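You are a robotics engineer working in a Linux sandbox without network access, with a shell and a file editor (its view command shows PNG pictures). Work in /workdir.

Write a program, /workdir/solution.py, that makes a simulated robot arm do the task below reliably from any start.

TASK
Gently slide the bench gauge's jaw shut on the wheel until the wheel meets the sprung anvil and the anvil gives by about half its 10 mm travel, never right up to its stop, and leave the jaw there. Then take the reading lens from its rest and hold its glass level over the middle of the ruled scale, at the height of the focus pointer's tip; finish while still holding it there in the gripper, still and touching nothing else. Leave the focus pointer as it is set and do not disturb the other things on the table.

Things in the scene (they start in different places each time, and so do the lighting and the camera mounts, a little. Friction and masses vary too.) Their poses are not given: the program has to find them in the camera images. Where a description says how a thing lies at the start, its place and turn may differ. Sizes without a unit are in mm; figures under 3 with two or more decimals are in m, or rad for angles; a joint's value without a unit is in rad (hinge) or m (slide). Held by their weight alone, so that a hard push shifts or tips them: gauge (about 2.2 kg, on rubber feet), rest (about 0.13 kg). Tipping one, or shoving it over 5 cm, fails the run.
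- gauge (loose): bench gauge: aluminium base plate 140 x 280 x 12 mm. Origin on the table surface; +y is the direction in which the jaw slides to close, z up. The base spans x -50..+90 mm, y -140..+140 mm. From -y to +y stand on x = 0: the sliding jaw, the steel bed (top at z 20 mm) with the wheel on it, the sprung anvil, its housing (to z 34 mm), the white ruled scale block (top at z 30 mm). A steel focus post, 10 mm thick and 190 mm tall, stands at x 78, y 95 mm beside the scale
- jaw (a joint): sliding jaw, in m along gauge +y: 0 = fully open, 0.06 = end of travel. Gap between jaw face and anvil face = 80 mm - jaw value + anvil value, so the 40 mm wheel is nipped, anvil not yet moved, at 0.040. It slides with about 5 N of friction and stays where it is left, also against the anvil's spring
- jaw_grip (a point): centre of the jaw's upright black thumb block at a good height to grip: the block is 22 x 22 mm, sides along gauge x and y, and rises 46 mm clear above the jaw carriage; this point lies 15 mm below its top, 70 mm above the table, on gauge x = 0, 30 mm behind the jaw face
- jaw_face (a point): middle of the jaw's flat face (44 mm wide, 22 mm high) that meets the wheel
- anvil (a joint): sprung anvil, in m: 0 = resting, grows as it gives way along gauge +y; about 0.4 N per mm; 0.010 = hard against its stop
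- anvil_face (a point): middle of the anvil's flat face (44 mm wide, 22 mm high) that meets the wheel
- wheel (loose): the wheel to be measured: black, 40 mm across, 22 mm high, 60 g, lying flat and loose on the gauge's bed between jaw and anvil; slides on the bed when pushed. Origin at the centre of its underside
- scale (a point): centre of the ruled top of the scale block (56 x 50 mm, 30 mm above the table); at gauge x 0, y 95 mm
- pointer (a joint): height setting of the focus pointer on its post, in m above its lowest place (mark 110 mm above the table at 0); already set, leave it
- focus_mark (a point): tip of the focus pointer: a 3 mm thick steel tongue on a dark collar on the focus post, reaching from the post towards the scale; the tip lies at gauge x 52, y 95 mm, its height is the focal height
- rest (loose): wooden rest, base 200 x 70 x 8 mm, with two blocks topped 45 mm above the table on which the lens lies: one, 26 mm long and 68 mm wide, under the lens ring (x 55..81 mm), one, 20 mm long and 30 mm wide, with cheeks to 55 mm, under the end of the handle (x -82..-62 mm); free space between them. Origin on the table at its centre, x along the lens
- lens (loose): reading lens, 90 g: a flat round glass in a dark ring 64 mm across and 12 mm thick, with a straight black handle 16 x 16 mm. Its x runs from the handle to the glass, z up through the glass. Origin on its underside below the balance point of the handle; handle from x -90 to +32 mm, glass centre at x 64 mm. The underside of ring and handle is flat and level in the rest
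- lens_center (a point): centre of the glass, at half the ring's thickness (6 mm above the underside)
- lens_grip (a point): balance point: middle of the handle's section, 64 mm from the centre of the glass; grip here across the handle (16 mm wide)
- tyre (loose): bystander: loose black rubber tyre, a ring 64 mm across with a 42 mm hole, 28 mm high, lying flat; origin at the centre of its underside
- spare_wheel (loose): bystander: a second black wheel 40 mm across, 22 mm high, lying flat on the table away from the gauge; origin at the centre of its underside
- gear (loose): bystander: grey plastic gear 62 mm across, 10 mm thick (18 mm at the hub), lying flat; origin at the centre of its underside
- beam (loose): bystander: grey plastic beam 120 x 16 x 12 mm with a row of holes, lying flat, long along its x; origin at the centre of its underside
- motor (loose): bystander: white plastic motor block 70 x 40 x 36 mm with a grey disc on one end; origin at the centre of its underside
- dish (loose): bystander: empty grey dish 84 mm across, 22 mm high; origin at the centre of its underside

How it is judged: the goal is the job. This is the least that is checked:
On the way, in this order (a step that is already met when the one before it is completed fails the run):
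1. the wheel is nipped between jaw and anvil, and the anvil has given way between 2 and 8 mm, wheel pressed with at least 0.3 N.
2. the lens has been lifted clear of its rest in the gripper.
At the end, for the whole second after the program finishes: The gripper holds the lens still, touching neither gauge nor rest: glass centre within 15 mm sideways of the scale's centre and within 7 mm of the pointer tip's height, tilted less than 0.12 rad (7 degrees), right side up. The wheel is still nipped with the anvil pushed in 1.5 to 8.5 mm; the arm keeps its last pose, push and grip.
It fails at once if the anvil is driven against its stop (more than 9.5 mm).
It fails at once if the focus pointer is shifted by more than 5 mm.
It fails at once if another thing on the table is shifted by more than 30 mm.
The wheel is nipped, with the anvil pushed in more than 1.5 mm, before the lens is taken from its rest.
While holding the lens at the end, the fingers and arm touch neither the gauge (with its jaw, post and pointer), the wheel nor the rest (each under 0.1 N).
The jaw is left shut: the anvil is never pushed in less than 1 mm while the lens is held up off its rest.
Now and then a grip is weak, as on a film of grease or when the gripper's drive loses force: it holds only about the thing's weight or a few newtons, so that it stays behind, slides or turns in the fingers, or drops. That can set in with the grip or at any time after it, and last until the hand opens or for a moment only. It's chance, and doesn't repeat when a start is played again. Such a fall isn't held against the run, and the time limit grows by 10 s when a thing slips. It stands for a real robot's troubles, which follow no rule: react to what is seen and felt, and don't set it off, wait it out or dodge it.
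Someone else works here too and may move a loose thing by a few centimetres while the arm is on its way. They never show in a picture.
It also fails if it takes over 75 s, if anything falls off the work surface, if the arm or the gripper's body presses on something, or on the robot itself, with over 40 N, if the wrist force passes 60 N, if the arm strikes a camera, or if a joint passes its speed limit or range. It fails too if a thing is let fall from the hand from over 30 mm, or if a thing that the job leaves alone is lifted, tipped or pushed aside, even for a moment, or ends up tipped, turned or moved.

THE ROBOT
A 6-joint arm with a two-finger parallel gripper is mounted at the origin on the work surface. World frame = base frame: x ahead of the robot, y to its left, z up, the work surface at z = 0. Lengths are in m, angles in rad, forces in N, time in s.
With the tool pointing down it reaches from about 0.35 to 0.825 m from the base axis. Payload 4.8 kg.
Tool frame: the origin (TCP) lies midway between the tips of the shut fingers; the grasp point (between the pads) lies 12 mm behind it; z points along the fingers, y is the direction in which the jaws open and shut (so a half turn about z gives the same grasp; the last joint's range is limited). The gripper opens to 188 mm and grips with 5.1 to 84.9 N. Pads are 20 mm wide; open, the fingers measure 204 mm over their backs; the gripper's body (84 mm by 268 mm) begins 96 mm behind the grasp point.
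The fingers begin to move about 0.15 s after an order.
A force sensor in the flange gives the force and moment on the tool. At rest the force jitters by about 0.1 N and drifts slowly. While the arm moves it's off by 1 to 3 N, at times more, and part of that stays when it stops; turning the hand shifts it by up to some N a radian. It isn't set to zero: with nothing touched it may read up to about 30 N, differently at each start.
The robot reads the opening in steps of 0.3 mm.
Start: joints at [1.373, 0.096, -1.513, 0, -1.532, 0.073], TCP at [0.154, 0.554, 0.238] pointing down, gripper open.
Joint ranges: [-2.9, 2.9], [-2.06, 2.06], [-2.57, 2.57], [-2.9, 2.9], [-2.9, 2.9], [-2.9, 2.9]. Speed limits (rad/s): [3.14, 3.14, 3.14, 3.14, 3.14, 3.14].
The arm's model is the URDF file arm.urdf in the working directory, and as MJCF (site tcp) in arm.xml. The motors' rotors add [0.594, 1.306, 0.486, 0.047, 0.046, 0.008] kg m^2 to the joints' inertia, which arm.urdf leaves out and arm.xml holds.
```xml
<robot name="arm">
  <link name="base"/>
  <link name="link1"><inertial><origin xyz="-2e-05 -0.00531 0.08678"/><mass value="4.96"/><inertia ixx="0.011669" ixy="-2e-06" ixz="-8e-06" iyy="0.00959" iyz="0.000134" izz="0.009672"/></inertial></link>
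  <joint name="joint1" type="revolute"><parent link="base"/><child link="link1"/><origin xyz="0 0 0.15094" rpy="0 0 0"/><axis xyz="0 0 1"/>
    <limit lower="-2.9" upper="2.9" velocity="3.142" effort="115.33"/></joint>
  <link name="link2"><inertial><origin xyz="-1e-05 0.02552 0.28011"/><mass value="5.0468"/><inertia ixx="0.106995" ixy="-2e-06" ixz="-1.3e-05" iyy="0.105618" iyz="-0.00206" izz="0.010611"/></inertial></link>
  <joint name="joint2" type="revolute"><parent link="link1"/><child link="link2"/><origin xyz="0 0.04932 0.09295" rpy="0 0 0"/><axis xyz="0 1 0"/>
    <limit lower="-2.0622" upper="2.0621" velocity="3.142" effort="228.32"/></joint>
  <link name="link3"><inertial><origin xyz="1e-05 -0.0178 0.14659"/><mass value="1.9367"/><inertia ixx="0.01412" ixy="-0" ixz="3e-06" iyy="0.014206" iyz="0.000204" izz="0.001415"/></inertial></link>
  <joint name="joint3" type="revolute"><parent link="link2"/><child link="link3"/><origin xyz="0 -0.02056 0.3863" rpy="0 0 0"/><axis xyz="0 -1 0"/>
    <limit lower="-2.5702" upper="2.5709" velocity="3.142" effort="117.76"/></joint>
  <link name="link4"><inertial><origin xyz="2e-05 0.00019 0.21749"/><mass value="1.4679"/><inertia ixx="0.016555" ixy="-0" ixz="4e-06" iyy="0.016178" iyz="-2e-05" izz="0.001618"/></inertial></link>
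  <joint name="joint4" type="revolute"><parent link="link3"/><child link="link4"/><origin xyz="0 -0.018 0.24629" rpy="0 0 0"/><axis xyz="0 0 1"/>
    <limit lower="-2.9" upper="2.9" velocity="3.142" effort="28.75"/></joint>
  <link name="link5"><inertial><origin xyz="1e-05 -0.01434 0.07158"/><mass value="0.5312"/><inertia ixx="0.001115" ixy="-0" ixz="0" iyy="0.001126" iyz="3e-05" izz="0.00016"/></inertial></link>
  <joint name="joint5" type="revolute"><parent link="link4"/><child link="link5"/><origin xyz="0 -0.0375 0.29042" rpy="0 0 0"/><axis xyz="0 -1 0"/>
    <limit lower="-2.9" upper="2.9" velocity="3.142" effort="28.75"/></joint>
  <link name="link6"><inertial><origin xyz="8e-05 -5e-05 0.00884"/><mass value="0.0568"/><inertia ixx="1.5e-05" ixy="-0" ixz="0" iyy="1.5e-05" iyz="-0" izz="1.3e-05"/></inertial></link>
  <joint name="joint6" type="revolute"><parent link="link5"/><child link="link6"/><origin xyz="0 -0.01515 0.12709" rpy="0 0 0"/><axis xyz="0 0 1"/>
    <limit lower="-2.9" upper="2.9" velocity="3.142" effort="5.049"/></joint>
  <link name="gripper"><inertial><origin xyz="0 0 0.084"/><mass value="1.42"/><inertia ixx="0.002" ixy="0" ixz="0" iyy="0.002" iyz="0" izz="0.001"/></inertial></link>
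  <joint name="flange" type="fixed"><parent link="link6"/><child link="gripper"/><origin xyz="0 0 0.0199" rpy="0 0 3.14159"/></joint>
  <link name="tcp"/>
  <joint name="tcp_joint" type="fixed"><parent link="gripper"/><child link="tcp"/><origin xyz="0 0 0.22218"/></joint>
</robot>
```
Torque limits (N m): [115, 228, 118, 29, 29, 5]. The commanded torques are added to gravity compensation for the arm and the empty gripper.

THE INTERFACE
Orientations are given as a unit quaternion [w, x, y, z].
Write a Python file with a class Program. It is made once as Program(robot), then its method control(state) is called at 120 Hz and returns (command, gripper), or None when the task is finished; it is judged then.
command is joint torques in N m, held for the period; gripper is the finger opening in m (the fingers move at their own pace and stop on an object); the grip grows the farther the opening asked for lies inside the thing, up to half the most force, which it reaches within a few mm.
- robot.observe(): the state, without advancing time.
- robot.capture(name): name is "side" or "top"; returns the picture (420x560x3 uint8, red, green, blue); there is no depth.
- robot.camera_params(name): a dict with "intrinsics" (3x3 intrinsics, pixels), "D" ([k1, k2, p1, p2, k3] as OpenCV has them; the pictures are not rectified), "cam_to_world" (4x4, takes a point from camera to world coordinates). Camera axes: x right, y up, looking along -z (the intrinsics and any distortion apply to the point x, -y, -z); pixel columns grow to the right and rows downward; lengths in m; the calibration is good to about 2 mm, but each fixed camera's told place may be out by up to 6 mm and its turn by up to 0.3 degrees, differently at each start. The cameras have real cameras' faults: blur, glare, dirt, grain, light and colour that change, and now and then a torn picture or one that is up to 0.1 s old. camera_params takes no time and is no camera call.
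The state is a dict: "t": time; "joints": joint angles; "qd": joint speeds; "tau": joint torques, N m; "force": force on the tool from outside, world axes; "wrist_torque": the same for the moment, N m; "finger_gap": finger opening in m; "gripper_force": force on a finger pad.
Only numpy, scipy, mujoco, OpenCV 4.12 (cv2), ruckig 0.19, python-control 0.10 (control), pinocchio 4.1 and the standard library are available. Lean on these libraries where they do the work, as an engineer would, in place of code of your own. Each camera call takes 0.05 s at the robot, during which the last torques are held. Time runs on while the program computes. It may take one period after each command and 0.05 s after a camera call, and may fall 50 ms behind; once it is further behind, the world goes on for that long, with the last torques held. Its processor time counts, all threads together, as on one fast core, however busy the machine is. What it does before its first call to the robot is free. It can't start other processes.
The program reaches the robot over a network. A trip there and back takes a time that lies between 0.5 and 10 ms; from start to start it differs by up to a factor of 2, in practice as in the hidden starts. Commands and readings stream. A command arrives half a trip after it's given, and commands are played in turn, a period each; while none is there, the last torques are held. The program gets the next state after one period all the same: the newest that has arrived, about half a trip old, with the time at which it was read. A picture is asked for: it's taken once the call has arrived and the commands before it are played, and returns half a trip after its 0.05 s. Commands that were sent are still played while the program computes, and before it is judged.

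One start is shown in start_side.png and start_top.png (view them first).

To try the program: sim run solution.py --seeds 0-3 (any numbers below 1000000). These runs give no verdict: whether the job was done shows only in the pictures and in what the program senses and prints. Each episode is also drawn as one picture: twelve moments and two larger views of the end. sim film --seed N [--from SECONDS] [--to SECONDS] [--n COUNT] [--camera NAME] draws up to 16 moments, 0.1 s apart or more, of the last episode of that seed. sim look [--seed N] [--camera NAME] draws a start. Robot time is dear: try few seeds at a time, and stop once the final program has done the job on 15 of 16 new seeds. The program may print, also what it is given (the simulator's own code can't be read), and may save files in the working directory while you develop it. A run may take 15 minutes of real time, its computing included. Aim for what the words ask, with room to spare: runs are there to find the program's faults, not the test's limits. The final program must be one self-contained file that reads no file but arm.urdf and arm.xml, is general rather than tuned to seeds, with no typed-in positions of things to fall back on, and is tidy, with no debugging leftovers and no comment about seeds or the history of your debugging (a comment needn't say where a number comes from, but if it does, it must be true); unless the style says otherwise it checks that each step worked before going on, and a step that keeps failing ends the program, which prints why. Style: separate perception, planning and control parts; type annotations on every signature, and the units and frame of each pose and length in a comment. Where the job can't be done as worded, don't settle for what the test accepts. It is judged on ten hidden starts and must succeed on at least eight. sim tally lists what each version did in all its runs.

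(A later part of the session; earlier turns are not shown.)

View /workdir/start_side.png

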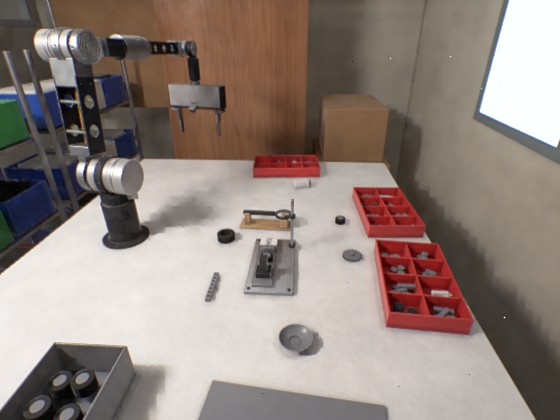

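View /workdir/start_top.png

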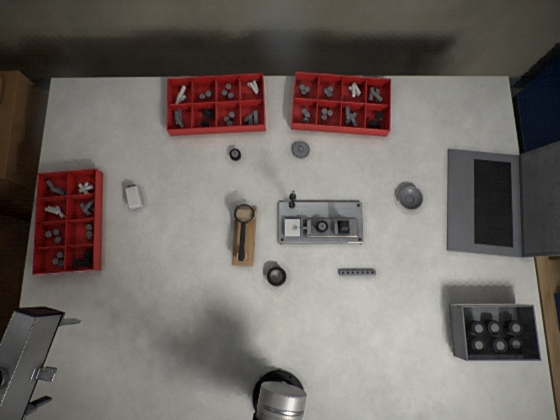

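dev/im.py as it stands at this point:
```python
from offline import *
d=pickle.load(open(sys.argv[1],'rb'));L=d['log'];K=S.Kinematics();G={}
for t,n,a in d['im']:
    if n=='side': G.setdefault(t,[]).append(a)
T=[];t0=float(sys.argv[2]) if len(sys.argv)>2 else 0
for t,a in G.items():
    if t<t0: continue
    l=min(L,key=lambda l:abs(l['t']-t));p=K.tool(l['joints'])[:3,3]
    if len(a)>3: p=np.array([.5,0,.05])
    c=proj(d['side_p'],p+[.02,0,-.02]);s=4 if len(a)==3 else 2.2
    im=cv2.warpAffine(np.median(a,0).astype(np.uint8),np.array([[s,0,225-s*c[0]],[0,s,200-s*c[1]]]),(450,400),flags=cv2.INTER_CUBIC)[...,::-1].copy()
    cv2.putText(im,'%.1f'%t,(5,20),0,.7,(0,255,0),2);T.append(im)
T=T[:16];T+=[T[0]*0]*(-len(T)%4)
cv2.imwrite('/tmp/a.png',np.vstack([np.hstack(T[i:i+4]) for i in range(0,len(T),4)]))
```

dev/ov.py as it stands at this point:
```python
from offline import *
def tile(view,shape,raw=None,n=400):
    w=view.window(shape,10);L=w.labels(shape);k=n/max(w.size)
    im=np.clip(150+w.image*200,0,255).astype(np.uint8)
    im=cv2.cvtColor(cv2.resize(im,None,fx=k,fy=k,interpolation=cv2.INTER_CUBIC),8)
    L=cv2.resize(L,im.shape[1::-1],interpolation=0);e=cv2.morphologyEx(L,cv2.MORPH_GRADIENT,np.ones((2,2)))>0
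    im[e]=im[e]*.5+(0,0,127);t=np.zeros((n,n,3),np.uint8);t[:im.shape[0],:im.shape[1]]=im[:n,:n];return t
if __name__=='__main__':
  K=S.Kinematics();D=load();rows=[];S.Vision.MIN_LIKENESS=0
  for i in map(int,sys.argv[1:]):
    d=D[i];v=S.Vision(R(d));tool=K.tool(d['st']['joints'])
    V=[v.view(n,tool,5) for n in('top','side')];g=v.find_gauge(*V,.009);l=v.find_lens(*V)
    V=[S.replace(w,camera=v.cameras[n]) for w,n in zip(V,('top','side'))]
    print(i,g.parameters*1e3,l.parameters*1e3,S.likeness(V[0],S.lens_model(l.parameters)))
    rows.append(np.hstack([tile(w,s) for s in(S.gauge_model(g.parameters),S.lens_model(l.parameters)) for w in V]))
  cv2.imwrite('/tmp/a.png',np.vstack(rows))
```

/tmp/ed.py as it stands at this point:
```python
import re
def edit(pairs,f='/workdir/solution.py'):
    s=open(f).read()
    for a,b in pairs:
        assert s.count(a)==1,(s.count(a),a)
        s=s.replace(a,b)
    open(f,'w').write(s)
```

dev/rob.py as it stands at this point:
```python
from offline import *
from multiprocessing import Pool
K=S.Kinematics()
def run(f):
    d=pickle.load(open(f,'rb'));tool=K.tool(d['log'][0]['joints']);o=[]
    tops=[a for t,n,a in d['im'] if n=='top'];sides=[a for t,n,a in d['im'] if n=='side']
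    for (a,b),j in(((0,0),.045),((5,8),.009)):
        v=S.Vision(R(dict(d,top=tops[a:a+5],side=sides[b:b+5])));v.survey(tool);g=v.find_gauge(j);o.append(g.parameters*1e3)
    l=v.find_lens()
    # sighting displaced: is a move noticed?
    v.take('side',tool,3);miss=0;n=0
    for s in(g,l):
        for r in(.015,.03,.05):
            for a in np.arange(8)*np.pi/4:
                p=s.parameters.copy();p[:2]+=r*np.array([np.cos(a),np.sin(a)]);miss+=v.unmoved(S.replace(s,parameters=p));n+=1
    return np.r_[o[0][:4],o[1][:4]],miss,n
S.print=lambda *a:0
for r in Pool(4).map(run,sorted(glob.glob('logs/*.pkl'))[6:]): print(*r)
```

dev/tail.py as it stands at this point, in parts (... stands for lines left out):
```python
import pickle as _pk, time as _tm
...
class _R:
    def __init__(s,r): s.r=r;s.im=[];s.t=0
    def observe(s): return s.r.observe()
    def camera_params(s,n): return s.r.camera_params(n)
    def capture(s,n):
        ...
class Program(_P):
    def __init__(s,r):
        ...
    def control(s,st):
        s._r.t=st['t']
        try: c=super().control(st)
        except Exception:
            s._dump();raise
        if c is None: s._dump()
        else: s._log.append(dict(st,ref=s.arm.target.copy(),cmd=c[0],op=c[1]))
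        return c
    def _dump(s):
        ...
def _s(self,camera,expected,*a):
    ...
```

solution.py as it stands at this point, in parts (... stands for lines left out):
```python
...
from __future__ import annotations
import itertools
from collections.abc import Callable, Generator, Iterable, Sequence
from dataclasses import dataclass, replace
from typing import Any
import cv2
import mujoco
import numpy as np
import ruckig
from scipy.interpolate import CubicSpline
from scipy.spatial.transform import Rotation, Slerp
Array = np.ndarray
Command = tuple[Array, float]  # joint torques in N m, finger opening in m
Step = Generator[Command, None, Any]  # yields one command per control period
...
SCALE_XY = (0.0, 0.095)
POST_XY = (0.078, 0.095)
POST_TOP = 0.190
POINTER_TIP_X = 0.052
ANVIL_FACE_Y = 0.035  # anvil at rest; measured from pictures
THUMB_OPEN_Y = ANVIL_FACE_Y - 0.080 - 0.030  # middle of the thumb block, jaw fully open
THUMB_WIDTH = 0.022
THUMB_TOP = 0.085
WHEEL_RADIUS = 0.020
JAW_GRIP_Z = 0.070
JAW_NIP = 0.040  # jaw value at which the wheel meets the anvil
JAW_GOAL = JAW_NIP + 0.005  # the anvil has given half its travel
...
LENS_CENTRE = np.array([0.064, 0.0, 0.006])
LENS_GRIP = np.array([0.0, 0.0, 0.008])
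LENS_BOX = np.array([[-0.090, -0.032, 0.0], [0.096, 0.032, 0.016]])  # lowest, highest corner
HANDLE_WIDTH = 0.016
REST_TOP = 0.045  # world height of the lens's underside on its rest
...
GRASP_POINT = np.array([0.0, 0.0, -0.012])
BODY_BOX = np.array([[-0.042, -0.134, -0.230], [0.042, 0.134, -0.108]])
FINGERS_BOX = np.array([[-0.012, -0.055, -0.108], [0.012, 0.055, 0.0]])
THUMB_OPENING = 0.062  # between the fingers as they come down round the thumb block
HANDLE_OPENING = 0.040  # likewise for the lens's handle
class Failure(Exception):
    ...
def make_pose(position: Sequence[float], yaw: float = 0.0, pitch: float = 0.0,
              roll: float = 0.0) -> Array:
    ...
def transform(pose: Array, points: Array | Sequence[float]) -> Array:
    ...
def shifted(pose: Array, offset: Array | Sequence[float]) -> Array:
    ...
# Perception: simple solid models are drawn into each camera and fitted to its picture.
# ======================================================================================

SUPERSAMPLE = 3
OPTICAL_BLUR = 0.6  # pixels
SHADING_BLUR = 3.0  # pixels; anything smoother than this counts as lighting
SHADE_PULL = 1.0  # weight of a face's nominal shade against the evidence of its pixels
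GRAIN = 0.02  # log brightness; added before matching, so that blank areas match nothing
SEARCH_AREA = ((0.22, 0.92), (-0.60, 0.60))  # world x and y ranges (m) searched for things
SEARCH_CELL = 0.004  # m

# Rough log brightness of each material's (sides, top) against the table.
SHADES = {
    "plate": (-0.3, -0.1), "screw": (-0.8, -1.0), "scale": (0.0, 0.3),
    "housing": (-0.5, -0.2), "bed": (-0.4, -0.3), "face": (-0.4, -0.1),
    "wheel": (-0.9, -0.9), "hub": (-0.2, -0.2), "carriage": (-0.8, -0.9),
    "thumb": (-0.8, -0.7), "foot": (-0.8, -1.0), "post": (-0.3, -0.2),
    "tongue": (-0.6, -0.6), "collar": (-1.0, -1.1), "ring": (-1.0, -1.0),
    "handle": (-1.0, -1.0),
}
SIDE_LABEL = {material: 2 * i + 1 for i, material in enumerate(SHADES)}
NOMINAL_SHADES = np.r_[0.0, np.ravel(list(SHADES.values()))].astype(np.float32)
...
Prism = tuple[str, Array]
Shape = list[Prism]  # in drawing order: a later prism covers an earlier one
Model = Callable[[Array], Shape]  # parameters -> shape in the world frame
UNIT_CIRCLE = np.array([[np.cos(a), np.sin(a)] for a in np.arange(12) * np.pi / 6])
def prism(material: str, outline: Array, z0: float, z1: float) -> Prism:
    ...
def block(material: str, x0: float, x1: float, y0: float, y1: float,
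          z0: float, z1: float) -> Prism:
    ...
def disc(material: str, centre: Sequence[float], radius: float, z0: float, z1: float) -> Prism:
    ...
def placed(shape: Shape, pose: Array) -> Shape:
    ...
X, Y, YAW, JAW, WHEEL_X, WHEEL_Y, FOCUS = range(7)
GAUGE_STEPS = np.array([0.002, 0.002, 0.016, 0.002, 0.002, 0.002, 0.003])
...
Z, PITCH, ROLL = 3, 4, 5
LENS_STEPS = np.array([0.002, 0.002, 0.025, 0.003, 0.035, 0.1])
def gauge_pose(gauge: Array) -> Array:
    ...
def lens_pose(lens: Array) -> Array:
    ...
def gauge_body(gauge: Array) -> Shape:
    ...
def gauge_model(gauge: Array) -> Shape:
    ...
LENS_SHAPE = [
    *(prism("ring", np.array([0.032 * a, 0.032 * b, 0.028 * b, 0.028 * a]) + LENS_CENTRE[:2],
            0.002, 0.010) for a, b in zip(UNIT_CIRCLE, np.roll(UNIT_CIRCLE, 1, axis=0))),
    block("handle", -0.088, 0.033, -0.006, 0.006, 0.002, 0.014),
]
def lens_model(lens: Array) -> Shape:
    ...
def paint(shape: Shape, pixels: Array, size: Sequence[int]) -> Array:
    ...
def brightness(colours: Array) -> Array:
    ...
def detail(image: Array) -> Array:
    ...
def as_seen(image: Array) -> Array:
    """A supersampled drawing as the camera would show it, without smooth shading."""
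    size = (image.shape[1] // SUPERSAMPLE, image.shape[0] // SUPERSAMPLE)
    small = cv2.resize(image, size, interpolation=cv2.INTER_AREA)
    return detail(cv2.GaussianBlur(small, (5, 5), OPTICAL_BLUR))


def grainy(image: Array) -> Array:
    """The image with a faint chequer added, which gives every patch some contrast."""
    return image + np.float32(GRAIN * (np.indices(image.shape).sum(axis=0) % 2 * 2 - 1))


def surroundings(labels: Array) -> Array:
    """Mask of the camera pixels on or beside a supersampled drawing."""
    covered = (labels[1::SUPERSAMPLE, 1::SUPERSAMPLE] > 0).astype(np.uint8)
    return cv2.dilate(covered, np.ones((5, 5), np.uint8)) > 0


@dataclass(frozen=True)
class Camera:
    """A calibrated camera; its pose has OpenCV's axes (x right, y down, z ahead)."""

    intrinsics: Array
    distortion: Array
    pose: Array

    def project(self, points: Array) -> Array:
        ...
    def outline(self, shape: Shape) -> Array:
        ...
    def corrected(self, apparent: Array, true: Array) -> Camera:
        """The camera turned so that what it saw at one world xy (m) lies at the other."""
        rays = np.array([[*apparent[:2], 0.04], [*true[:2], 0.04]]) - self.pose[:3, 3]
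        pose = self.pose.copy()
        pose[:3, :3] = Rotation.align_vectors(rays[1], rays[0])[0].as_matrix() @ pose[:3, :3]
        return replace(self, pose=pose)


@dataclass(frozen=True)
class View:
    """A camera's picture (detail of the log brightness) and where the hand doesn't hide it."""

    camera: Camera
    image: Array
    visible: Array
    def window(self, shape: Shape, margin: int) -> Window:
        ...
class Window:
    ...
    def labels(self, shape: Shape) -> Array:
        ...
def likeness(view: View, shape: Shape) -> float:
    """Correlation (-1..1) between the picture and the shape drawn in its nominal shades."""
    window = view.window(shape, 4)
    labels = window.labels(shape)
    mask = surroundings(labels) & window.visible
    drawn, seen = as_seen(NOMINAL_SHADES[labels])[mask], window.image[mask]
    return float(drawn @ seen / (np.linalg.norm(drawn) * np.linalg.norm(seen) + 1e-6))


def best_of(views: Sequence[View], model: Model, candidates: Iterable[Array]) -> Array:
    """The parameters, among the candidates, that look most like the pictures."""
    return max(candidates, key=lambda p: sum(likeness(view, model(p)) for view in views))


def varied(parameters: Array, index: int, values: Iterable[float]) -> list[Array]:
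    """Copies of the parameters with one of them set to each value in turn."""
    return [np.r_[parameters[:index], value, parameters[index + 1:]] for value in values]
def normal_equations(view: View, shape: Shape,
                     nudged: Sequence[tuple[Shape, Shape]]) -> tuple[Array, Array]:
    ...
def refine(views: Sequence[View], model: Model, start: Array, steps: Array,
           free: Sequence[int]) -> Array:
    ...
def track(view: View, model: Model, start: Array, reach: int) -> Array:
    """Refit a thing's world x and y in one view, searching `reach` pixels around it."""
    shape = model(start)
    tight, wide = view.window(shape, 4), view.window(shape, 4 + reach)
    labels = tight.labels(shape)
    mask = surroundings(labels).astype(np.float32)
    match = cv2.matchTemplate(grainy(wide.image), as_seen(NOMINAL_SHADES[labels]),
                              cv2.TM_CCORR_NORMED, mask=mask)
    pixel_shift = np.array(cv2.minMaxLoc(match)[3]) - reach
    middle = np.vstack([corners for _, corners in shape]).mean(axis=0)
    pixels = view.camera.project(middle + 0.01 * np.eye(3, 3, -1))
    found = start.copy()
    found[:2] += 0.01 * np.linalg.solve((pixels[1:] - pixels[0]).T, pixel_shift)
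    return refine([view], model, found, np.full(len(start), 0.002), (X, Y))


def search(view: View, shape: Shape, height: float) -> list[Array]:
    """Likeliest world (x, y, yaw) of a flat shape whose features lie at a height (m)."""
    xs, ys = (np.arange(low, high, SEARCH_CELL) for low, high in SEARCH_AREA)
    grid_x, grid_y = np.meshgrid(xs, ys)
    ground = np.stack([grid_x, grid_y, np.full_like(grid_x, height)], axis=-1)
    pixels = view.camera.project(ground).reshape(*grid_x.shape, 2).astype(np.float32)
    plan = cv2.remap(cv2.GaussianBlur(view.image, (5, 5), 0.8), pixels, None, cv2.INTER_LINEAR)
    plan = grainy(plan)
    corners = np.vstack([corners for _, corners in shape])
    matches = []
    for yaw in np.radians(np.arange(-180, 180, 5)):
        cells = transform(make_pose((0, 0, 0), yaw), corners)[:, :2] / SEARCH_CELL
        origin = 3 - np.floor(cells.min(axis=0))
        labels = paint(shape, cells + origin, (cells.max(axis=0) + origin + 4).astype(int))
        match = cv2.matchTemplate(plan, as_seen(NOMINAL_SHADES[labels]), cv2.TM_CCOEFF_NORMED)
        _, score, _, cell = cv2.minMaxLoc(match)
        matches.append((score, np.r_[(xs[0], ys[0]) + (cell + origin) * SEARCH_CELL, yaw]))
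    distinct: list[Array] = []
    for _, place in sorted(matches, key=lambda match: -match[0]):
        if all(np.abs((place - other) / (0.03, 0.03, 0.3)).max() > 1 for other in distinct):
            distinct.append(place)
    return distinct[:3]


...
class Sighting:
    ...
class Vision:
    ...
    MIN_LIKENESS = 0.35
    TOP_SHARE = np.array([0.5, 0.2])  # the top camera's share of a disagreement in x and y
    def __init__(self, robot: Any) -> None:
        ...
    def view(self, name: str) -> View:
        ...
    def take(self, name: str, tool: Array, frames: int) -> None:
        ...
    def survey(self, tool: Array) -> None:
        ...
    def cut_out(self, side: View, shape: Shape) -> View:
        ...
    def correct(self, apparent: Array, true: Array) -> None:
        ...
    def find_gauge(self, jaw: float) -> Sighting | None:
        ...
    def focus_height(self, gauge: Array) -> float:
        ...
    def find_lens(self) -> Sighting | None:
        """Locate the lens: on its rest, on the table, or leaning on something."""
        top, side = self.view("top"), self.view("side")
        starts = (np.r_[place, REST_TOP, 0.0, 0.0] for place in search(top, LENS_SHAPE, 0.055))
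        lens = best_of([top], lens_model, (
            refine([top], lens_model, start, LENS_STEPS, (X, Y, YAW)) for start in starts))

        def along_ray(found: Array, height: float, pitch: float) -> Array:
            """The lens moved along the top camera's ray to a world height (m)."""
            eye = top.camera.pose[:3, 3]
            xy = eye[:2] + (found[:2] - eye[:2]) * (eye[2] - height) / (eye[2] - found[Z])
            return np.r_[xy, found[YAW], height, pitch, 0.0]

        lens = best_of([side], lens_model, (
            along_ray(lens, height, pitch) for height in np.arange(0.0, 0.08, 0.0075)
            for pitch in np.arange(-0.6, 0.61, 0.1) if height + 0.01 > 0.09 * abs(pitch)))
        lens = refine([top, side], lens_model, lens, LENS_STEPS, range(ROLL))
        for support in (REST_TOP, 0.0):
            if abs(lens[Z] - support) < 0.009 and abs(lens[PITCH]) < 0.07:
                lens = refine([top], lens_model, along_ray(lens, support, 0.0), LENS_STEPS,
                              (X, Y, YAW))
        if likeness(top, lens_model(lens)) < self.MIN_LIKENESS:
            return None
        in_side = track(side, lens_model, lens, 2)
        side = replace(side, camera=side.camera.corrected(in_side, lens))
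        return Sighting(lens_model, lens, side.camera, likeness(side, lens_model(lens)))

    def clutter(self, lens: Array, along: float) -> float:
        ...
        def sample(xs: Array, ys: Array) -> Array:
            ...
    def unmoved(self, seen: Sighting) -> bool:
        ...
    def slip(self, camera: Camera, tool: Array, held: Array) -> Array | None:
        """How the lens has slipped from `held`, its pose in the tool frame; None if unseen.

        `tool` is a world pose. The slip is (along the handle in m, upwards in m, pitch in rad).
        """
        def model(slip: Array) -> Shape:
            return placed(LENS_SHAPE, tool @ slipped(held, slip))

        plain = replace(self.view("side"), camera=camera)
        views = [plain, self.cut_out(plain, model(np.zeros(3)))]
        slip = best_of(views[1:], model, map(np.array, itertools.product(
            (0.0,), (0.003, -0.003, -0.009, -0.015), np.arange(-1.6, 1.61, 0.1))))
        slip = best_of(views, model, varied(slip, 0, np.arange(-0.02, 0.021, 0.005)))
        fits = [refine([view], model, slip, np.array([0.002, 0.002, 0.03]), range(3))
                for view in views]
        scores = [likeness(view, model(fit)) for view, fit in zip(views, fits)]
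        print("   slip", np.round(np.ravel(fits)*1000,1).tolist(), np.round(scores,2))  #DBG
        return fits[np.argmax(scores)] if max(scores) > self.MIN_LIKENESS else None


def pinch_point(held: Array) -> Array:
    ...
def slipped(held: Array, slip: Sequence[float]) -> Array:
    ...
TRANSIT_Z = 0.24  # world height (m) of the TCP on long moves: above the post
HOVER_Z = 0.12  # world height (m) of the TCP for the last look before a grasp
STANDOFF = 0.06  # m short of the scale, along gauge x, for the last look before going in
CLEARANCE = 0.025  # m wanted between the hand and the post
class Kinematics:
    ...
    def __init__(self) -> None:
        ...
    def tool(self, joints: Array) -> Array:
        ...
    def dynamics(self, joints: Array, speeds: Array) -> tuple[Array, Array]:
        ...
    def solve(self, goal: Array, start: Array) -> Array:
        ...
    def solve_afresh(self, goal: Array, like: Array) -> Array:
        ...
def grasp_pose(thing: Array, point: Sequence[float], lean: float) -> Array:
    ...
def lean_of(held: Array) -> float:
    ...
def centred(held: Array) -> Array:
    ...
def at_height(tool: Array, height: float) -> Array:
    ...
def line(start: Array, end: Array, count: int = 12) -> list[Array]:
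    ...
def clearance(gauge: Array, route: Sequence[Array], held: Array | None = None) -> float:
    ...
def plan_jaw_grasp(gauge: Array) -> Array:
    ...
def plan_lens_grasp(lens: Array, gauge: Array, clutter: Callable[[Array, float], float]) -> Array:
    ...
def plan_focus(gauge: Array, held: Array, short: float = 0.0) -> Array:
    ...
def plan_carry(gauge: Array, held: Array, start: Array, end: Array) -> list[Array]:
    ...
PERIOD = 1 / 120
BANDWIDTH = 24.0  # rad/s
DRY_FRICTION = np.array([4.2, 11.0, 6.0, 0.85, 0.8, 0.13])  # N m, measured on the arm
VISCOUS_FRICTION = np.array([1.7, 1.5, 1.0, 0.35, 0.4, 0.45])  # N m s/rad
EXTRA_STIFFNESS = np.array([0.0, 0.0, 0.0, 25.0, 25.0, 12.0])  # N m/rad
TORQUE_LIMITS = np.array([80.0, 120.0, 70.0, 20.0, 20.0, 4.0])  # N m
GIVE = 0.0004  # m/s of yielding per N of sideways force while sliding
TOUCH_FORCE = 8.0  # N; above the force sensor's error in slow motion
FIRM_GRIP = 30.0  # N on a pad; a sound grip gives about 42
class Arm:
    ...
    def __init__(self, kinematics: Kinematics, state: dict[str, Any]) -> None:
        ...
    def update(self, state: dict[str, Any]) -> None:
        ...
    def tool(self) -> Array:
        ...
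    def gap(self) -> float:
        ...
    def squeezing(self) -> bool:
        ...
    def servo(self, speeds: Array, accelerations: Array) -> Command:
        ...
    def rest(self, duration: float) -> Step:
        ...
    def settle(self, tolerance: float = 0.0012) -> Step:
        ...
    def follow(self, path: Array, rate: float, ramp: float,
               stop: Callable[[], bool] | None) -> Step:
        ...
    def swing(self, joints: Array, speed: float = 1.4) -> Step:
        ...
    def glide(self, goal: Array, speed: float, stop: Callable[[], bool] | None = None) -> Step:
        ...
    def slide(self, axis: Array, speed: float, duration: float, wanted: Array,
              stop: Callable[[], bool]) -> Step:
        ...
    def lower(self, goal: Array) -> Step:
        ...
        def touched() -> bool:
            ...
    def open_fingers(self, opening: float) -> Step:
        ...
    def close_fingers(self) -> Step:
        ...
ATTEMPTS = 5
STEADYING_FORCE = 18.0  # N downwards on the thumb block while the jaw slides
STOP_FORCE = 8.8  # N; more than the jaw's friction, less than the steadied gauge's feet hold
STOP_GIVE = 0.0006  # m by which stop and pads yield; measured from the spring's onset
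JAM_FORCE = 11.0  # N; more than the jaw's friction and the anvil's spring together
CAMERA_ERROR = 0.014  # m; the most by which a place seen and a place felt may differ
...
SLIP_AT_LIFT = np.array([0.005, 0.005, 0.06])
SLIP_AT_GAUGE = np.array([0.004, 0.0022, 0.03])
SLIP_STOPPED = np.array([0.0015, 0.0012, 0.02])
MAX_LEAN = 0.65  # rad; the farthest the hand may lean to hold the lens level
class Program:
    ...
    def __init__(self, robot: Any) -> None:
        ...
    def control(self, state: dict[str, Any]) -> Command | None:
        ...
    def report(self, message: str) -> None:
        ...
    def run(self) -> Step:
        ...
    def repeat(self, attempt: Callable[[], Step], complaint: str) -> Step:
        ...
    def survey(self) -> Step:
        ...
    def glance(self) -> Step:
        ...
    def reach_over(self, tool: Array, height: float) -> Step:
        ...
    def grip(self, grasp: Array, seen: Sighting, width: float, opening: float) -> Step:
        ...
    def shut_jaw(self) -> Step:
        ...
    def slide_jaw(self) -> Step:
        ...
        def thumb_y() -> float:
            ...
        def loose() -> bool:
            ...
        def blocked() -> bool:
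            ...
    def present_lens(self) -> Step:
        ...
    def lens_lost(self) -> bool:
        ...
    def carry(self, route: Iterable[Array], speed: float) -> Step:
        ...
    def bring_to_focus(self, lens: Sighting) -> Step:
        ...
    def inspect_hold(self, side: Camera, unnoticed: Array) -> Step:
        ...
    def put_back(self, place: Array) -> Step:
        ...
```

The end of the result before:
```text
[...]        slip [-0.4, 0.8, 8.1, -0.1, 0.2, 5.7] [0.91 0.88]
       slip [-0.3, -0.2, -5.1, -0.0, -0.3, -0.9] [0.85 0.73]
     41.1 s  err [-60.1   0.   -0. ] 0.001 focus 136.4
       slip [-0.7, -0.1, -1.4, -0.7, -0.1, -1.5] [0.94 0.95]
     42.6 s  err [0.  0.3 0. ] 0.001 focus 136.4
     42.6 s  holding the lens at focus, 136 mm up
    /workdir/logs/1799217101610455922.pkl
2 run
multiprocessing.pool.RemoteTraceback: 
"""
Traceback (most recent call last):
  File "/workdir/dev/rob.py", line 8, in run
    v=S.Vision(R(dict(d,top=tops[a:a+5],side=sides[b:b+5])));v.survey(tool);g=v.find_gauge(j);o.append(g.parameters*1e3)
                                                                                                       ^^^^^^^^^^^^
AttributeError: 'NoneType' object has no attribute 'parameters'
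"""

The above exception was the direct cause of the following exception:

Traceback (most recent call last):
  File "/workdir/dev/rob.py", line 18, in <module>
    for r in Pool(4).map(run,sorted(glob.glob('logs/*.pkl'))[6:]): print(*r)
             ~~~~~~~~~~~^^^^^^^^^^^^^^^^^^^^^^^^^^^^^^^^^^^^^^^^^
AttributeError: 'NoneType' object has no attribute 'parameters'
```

```bash
cd /workdir; python dev/im.py /workdir/logs/1799217111385572651.pkl 25; sim film --seed 3 --from 35.5 --to 44.5 --n 12
```

View /tmp/a.png

```text
picture: /workdir/pics/part_0_3.png
```

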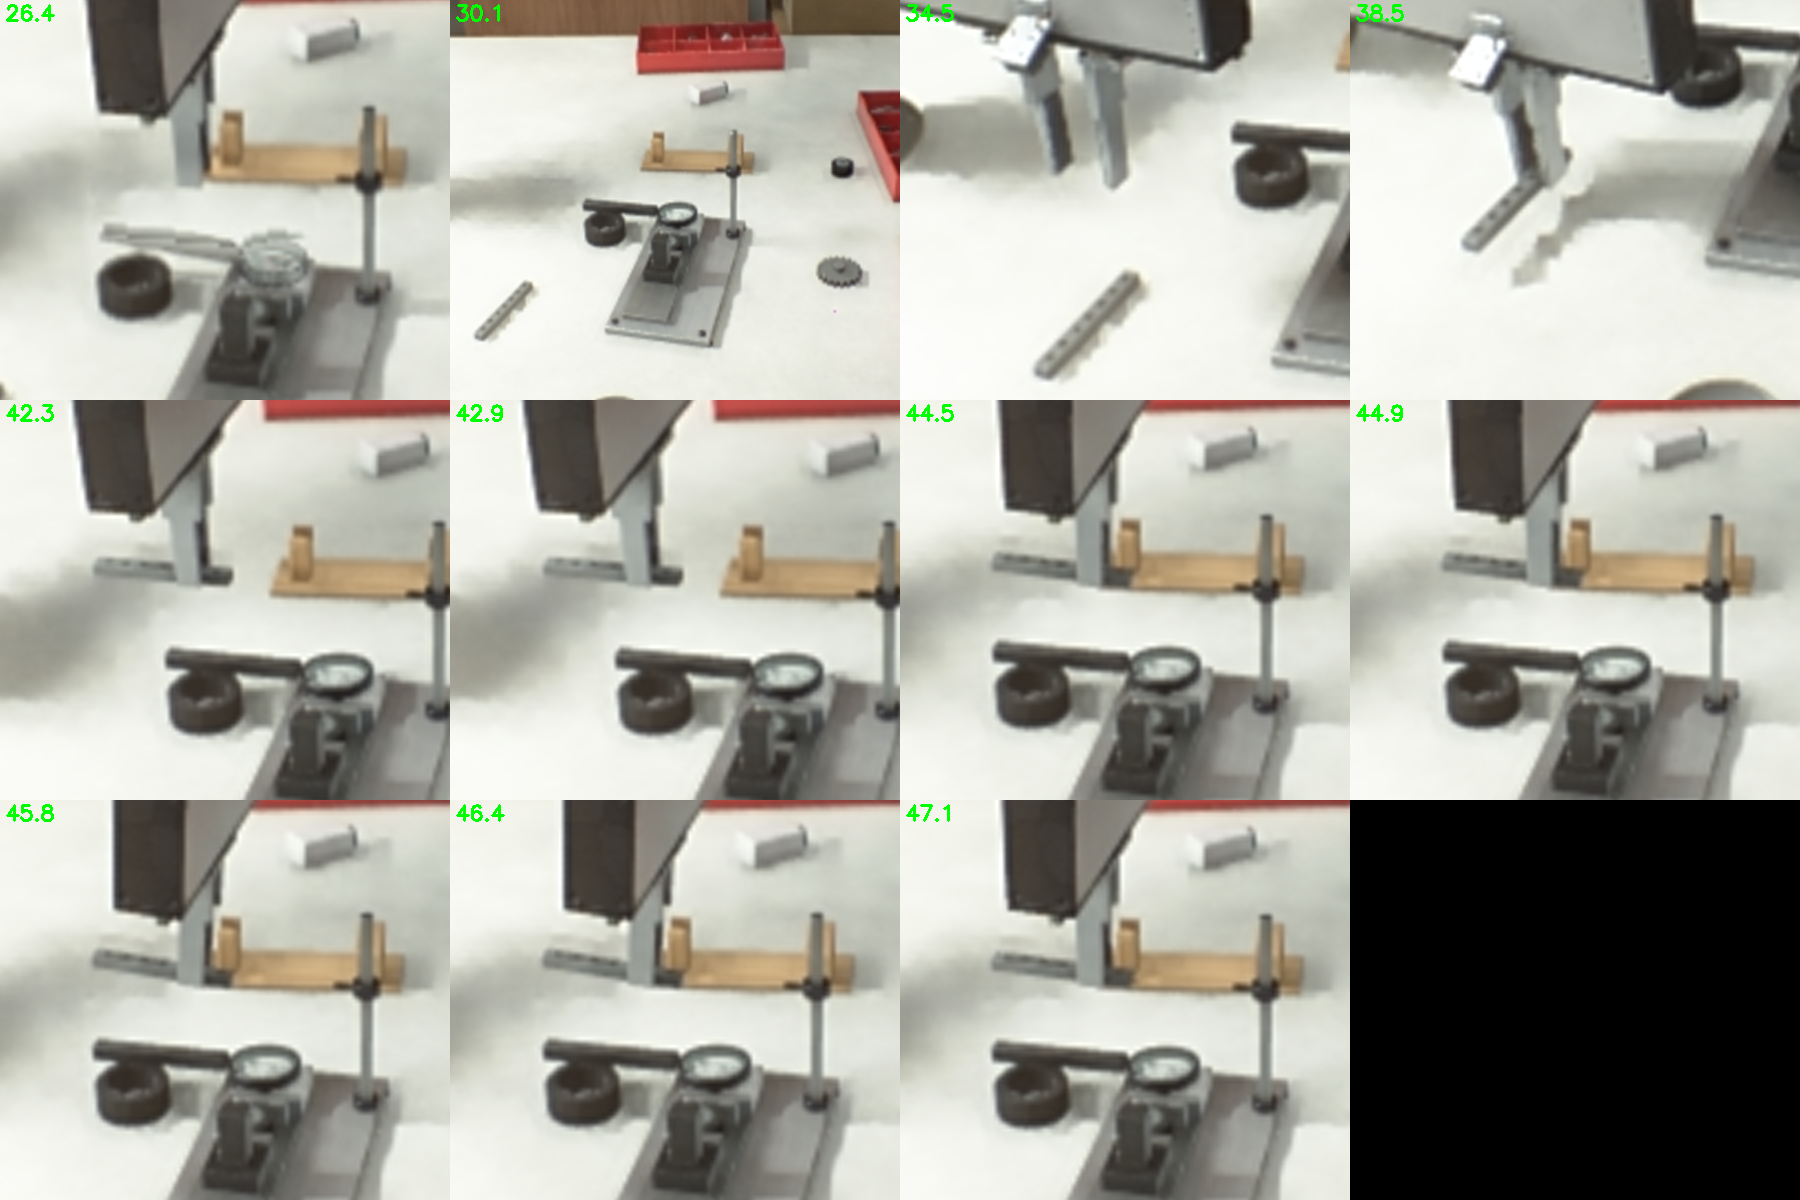

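View /workdir/pics/part_0_3.png

```bash
cd /workdir; cat > dev/lz.py <<'E'
from ov import *
K=S.Kinematics()
def surveys(f):
    d=pickle.load(open(f,'rb'));G={}
    for t,n,a in d['im']: G.setdefault((t,n),[]).append(a)
    for (t,n),a in G.items():
        if n=='top': yield t,dict(top=a[:5],side=G[t,'side'][:5],top_p=d['top_p'],side_p=d['side_p']),K.tool(d['log'][0]['joints'])
if __name__=='__main__':
    t,d,tool=list(surveys(sys.argv[1]))[2];v=S.Vision(R(d));v.survey(tool);g=v.find_gauge(.045);top=v.view('top')
    for p in S.search(top,S.LENS_SHAPE,.055):
        q=S.refine([top],S.lens_model,np.r_[p,.045,0,0],S.LENS_STEPS,(0,1,2));sh=S.lens_model(q)
        print(q*1e3,[round(S.likeness(top,s),2) for s in(sh,sh[:-1],sh[-1:])])
    cv2.imwrite('/tmp/a.png',cv2.resize(d['top'][0][130:310,180:420,::-1],None,fx=4,fy=4,interpolation=2))
E
python dev/lz.py /workdir/logs/1799217111385572651.pkl
```

View /tmp/a.png

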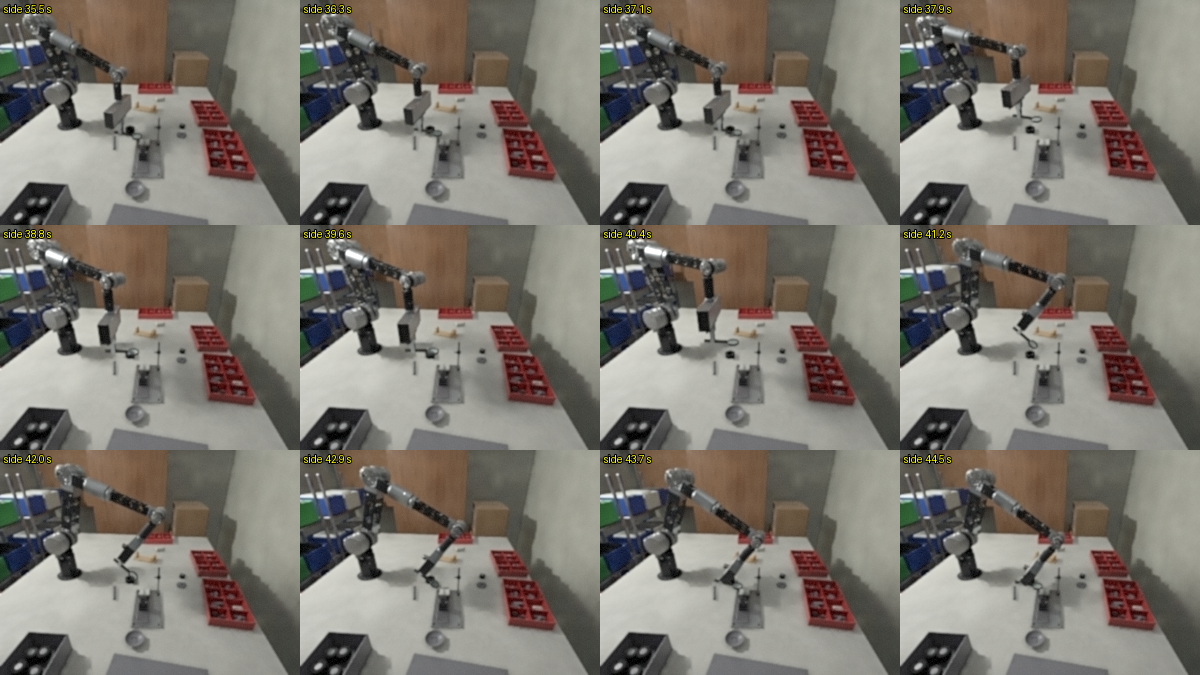

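```text
[ 320.9 -210.  1230.3   45.     0.     0. ] [0.42, -0.14, 0.57]
[  303.6  -261.6 -1929.1    45.      0.      0. ] [0.42, -0.04, 0.61]
[ 478.3 -541.6 3044.3   45.     0.     0. ] [0.22, -0.15, 0.38]
```

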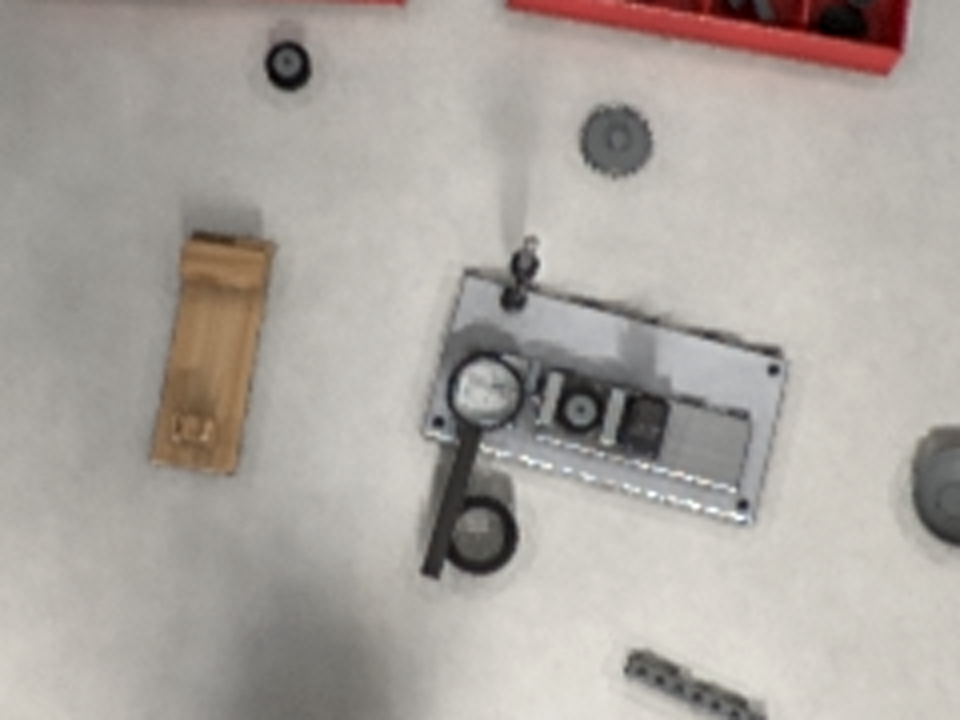

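```bash
cd /workdir; cat > /tmp/e7.py <<'E'
from ed import edit
edit([
('''        match = cv2.matchTemplate(plan, as_seen(NOMINAL_SHADES[labels]), cv2.TM_CCOEFF_NORMED)
        _, score, _, cell = cv2.minMaxLoc(match)
''','''        score, cell = best_match(plan, labels)
'''),
('''    plan = grainy(plan)
''',''),
('''    labels = tight.labels(shape)
    mask = surroundings(labels).astype(np.float32)
    match = cv2.matchTemplate(grainy(wide.image), as_seen(NOMINAL_SHADES[labels]),
                              cv2.TM_CCORR_NORMED, mask=mask)
    pixel_shift = np.array(cv2.minMaxLoc(match)[3]) - reach
''','''    pixel_shift = best_match(wide.image, tight.labels(shape))[1] - reach
'''),
('''def grainy(image: Array) -> Array:
    """The image with a faint chequer added, which gives every patch some contrast."""
    return image + np.float32(GRAIN * (np.indices(image.shape).sum(axis=0) % 2 * 2 - 1))


''',''),
('''@dataclass(frozen=True)
class Camera:''','''def best_match(image: Array, labels: Array) -> tuple[float, Array]:
    """Best correlation of a supersampled drawing with an image, and its (column, row) there."""
    mask = surroundings(labels).astype(np.float32)
    drawn = as_seen(NOMINAL_SHADES[labels]) * mask
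    energy = cv2.matchTemplate(image ** 2 + GRAIN ** 2, mask, cv2.TM_CCORR)
    match = cv2.matchTemplate(image, drawn, cv2.TM_CCORR) / np.sqrt(energy * (drawn ** 2).sum())
    _, score, _, place = cv2.minMaxLoc(match)
    return score, np.array(place)


@dataclass(frozen=True)
class Camera:'''),
("GRAIN = 0.02  # log brightness; added before matching, so that blank areas match nothing","GRAIN = 0.03  # log brightness; noise assumed in matching, so that blank areas match nothing"),
("return distinct[:3]","return distinct[:4]"),
('''    """Correlation (-1..1) between the picture and the shape drawn in its nominal shades."""
    window = view.window(shape, 4)
    labels = window.labels(shape)
    mask = surroundings(labels) & window.visible
    drawn, seen = as_seen(NOMINAL_SHADES[labels])[mask], window.image[mask]
    return float(drawn @ seen / (np.linalg.norm(drawn) * np.linalg.norm(seen) + 1e-6))
''','''    """Correlation (-1..1) between the picture and the shape drawn in its nominal shades.

    What the hand hides counts as blank, so a mostly hidden shape cannot score well.
    """
    window = view.window(shape, 4)
    labels = window.labels(shape)
    mask = surroundings(labels)
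    drawn, seen = as_seen(NOMINAL_SHADES[labels])[mask], window.image[mask]
    return float(drawn @ seen / (np.linalg.norm(drawn) * np.linalg.norm(seen) + 1e-6))


def lens_likeness(view: View, lens: Array) -> float:
    """The lesser likeness of ring and handle: a bar or a tyre alone is not the lens."""
    *ring, handle = lens_model(lens)
    return min(likeness(view, ring), likeness(view, [handle]))
'''),
('''        lens = best_of([top], lens_model, (
            refine([top], lens_model, start, LENS_STEPS, (X, Y, YAW)) for start in starts))
''','''        lens = max((refine([top], lens_model, start, LENS_STEPS, (X, Y, YAW)) for start in starts),
                   key=lambda found: lens_likeness(top, found))
'''),
("if likeness(top, lens_model(lens)) <","if lens_likeness(top, lens) <"),
('''        slip = best_of(views[1:], model, map(np.array, itertools.product(
            (0.0,), (0.003, -0.003, -0.009, -0.015), np.arange(-1.6, 1.61, 0.1))))
''','''        candidates = itertools.product((0.0,), (0.003, -0.003, -0.009, -0.015),
                                       np.arange(-1.6, 1.61, 0.1))
        # A large turn has to be clearly more like the picture than a small one.
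        slip = np.array(max(candidates,
                            key=lambda c: likeness(views[1], model(c)) - 0.12 * abs(c[2])))
'''),
])
E
PYTHONPATH=/tmp python /tmp/e7.py
sed -i 's/if c is None: s._dump()/if c is None or 74.5<st["t"]<74.51: s._dump()/' dev/tail.py
cat > dev/rob.py <<'E'
from lz import *
from multiprocessing import Pool
S.print=lambda *a:0
def run(f):
    out=[]
    for k,(t,d,tool) in enumerate(surveys(f)):
        if k==0 and int(f[-5])%2: continue
        G=[];t0=time.time()
        for j in(.009,.045):
            v=S.Vision(R(d));v.survey(tool);G.append(v.find_gauge(j))
        t1=time.time();l=v.find_lens();top=v.view('top')
        out.append(f"{f[-9:-4]} {t:4.0f} "+' '.join('None' if g is None else str(g.parameters[:4]*1e3)+'%.2f'%S.likeness(top,S.gauge_model(g.parameters)) for g in G)+(' NOLENS' if l is None else f" {l.parameters[:5]*1e3} {S.lens_likeness(top,l.parameters):.2f} {(t1-t0)/2:.2f} {time.time()-t1:.2f}"))
    d=pickle.load(open(f,'rb'));sides=[a for t,n,a in d['im'] if n=='side']
    for pose,exp,n,visible,r in d.get('cases',[]):
        t=d['im'][n-1][0];tool=K.tool(min(d['log'],key=lambda l:abs(l['t']-t))['joints'])
        ref=[x for x in surveys(f) if x[0]<t][-1];v=S.Vision(R(ref[1]));v.survey(ref[2])
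        cam=v.cameras['side']=S.replace(v.cameras['side'],pose=pose);v.robot=R(dict(side=[a for _,_,a in d['im'][n-3:n]]*2));v.robot.k=-1;v.take('side',tool,3)
        held=np.linalg.inv(tool)@exp;s=v.slip(cam,tool,held)
        if s is None: out.append('     slip None');continue
        sh=S.placed(S.LENS_SHAPE,tool@S.slipped(held,s));V=[v.view('side'),v.cut_out(v.view('side'),sh)]
        out.append(f"     slip z={exp[2,3]:.2f} {s*1e3} all {max(S.likeness(w,sh) for w in V):.2f} ring {max(S.likeness(w,sh[:-1]) for w in V):.2f}")
    return '\n'.join(out)
for r in Pool(4).map(run,sorted(glob.glob('logs/*.pkl'))[10:]): print(r)
E
python dev/rob.py
```

```text
77836    0 [ 528.8 -251.9  163.9    5.9]-0.04 [ 784.6  110.8 -248.1   43.3]0.36 [ 666.5   81.4 -204.    45.     0. ] 0.80 0.93 0.30
77836   15 None [ 528.9 -252.2  163.4   43.9]0.68 [ 648.9   83.2 -204.6   45.     0. ] 0.80 0.67 0.24
     slip z=0.07 [0.5 0.2 3.3] all 0.82 ring 0.86
     slip z=0.13 [ 0.  -0.1 -9.7] all 0.76 ring 0.74
     slip z=0.13 [-0.1 -0.3 -6.4] all 0.85 ring 0.89
26999   15 [ 756.5   79.2 2642.5    8.8]0.22 [ 504.3  118.6 -207.5   43.9]0.73 [ 589.8 -222.1  123.3   45.     0. ] 0.78 0.75 0.25
     slip z=0.07 [0.1 0.4 5.5] all 0.67 ring 0.75
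     slip z=0.14 [1.7 0.4 0.5] all 0.77 ring 0.81
     slip z=0.15 [1.6 0.2 1.3] all 0.82 ring 0.88
82371   14 [ 770.4  153.7 2704.1   13.3]0.26 [548.4 216.3 174.1  45.4]0.74 [ 493.8 -178.  -154.4   45.     0. ] 0.80 0.77 0.30
     slip z=0.07 [ 0.8  1.2 17.2] all 0.70 ring 0.87
     slip z=0.12 [0.2 2.2 3.7] all 0.79 ring 0.75
     slip z=0.12 [ 0.4  2.6 -4.1] all 0.79 ring 0.72
     slip z=0.12 [ 0.1 -0.2  1.9] all 0.80 ring 0.74
     slip z=0.12 [-0.3 -0.2  4.7] all 0.80 ring 0.74
46024    0 [ 564.8  251.1 -254.     9.4]0.32 [ 770.8   70.7 3044.3   35.4]0.42 [ 516.3 -232.4 -496.2   54.2    8. ] 0.75 0.95 0.38
46024   14 [  765.8    51.8 -2207.4    13.6]0.14 [ 564.9  250.8 -253.6   44.3]0.77 [ 515.7 -230.2 -490.1   45.     0. ] 0.75 0.97 0.40
     slip z=0.07 [ 0.5  1.2 34.4] all 0.69 ring 0.88
     slip z=0.07 [0.1 0.1 0.6] all 0.69 ring 0.88
     slip z=0.15 [  2.7   1.6 -31.5] all 0.46 ring 0.46
     slip z=0.15 [-0.4  0.1 -1.9] all 0.48 ring 0.46
     slip z=0.15 [  0.5  -0.8 -16. ] all 0.51 ring 0.60
     slip z=0.15 [ 0.6  0.2 28.1] all 0.51 ring 0.59
     slip z=0.15 [ 0.   3.4 61.5] all 0.58 ring 0.63
78774    0 [ 489.2 -163.  -139.8   16.2]0.41 [  786.4   182.6 -3049.8    39. ]0.43 [ 510.1  224.8 -430.7   58.1    1.5] 0.79 0.89 0.24
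78774   16 [ 787.5  159.1 2956.4   13.5]0.26 [ 489.2 -163.2 -139.3   43.2]0.71 [ 511.   230.9 -428.9   45.     0. ] 0.80 0.68 0.27
     slip z=0.07 [ 0.6  0.9 14.1] all 0.74 ring 0.87
     slip z=0.12 [-0.3  1.6  7.3] all 0.83 ring 0.93
     slip z=0.12 [0.  1.4 7.5] all 0.82 ring 0.89
02456    0 [ 437.7   82.7 -274.5   10.9]0.52 None [ 565.  -220.  -533.9   45.     0. ] 0.84 0.79 0.25
02456   14 None [ 438.2   81.4 -264.6   45.8]0.67 [ 568.  -219.5 -532.2   45.     0. ] 0.86 0.51 0.27
     slip z=0.07 [ 1.1  2.2 31.6] all 0.69 ring 0.88
     slip z=0.13 [-1.2  2.9  2.6] all 0.79 ring 0.90
     slip z=0.13 [ 0.   0.2 -0.1] all 0.75 ring 0.88
     slip z=0.13 [ 0.6  0.2 -0.7] all 0.77 ring 0.88
71755   16 [ 754.3  110.7 2520.6   15.5]0.20 [ 457.3 -109.6 -192.7   44.3]0.73 [ 540.1  264.7 -191.1   45.     0. ] 0.83 0.65 0.24
     slip z=0.07 [-0.3 -0.3 -3.4] all 0.74 ring 0.74
     slip z=0.11 [-1.9 -0.4 -3.2] all 0.76 ring 0.90
     slip z=0.10 [-1.7 -0.1 -2.3] all 0.79 ring 0.91
27394    0 [ 512.2 -292.5  219.     6. ]0.28 [  814.     47.6 -2973.8    45.3]0.47 [539.3 173.8 263.2  65.    3.6] 0.81 0.74 0.26
27394   16 [  809.4    43.8 -2973.9    26.1]-0.02 [ 512.4 -292.9  218.1   44.4]0.71 [543.7 183.4 261.   45.    0. ] 0.83 0.72 0.23
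     slip z=0.07 [-0.2  1.   7.5] all 0.81 ring 0.86
     slip z=0.14 [ 1.9 -0.8 -1.9] all 0.72 ring 0.64
     slip z=0.14 [ 1.7 -0.5 -3. ] all 0.79 ring 0.78
49101   14 [  822.6     8.2 -3001.4    20.2]0.24 [557.8  67.1 -67.3  45.2]0.73 [ 548.2 -201.2 -254.6   45.     0. ] 0.78 0.70 0.27
49101   26 [  822.3     8.2 -2999.1    20. ]0.22 [557.8  67.1 -67.5  45.2]0.73 [ 548.  -200.5 -246.7   45.     0. ] 0.81 0.68 0.27
     slip z=0.07 [  1.2 -12.4  68.5] all 0.47 ring 0.50
     slip z=0.07 [ 0.3  0.9 -0.5] all 0.70 ring 0.87
     slip z=0.11 [-1.2  0.2  0.8] all 0.85 ring 0.90
     slip z=0.11 [-1.3  0.4 -0.4] all 0.85 ring 0.90
90652    0 [ 522.4 -153.6 -157.8    6.1]0.15 [  794.    150.7 -2752.9    39.5]0.42 [543.7 162.6 -40.4  64.2   7.5] 0.84 0.72 0.25
90652   15 [  800.7   134.7 -2878.4    18.1]0.21 [ 522.5 -153.7 -156.6   44. ]0.65 [547.9 171.8 -42.5  45.    0. ] 0.86 0.80 0.28
     slip z=0.07 [0.6 0.5 1.9] all 0.82 ring 0.79
     slip z=0.12 [-0.1 -0.3 -4.4] all 0.81 ring 0.84
     slip z=0.12 [-0.3  0.  -7.9] all 0.81 ring 0.86
24858    0 [ 504.1  118.9 -211.2   16.1]0.45 [  761.5   105.8 -3102.5    44.1]0.45 [ 593.2 -219.6  121.7   34.2   16.3] 0.76 0.99 0.39
24858   15 [ 757.5   79.1 2641.6    9.1]0.21 [ 504.1  118.6 -208.9   44.6]0.74 [ 589.8 -222.   122.5   45.     0. ] 0.78 1.02 0.39
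24858   31 [ 758.8   77.9 2603.8    7.3]-0.02 [ 503.5  123.6 -209.9   44.6]0.71 [ 387.   244.  -198.1   15.4    9. ] 0.86 0.74 0.30
     slip z=0.07 [-0.   0.7 -0.3] all 0.66 ring 0.75
     slip z=0.15 [ 1.3  0.9 -1.5] all 0.76 ring 0.83
     slip z=0.03 [ 0.4  1.3 14.6] all 0.80 ring 0.87
     slip z=0.14 [-0.   1.9  6.5] all 0.78 ring 0.79
     slip z=0.15 [-0.6  1.9 10. ] all 0.82 ring 0.90
14562    0 [548.4 216.6 173.6   8.8]0.19 [  764.5   167.2 -2991.4    33.1]0.42 [ 491.9 -181.2 -158.5   59.5    7.7] 0.77 0.73 0.29
14562   14 [ 768.9  153.1 2705.7    9.5]0.27 [548.4 216.4 175.4  46. ]0.74 [ 493.7 -178.  -154.5   45.     0. ] 0.80 0.74 0.27
14562   28 [ 770.3  152.2 2694.4    7.5]0.27 [548.5 216.5 175.7  45.9]0.69 [417.9 227.5  86.6   5.3 -79.2] 0.86 0.68 0.25
     slip z=0.07 [0.8 1.1 9.9] all 0.70 ring 0.88
     slip z=0.03 [1.1 2.2 8.1] all 0.79 ring 0.76
     slip z=0.12 [-0.1  3.6 11. ] all 0.79 ring 0.77
     slip z=0.12 [ 0.1 -0.3 -0.8] all 0.80 ring 0.73
     slip z=0.12 [-0.  -0.4 -5.3] all 0.79 ring 0.76
55922    0 [ 528.8 -251.9  163.9    5.9]-0.04 [ 784.6  110.8 -248.1   43.3]0.36 [ 666.5   81.4 -204.    45.     0. ] 0.80 0.80 0.27
55922   15 None [ 528.9 -252.1  162.3   44.1]0.69 [ 648.9   83.2 -204.4   45.     0. ] 0.81 0.59 0.22
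55922   31 [  775.1   132.3 -3069.     21.9]0.36 [ 528.9 -252.2  163.4   44.1]0.66 [ 378.2 -170.3   29.1   12.6   -3.1] 0.82 0.67 0.22
     slip z=0.07 [0.4 0.6 6.1] all 0.81 ring 0.86
     slip z=0.13 [  0.3   0.7 -10.6] all 0.76 ring 0.74
     slip z=0.04 [-0.4  0.8  8.1] all 0.73 ring 0.84
     slip z=0.13 [-0.3 -0.2 -5.1] all 0.79 ring 0.71
     slip z=0.13 [-0.7 -0.1 -1.5] all 0.88 ring 0.91
72651   15 [  800.6   134.6 -2881.5    17.7]0.22 [ 522.5 -153.7 -156.6   44.1]0.65 [547.9 171.8 -42.4  45.    0. ] 0.86 0.85 0.24
72651   30 [  799.9   134.5 -2879.6    16.5]0.20 [ 522.6 -153.4 -159.1   43.6]0.56 [ 466.9  -43.1 -204.7   29.1  -49.2] 0.66 0.79 0.27
     slip z=0.07 [0.6 0.6 2.6] all 0.82 ring 0.79
     slip z=0.12 [-0.2 -0.3 -4.2] all 0.81 ring 0.84
     slip None
     slip z=0.02 [  0.7   2.5 -17. ] all 0.46 ring -0.13
     slip z=0.12 [ -2.4  -0.9 -43.2] all 0.40 ring 0.06
     slip z=0.12 [-0.  -0.1  1.3] all 0.40 ring 0.06
     slip z=0.12 [  0.6   3.3 -45.3] all 0.51 ring 0.33
     slip z=0.12 [ 0.2  0.3 -3.7] all 0.51 ring 0.34
     slip z=0.12 [-1.3 -2.3 37.6] all 0.46 ring 0.07
     slip z=0.12 [0.2 0.  2.3] all 0.46 ring 0.06
     slip z=0.12 [ 0.7 -1.5 26. ] all 0.51 ring 0.08
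```

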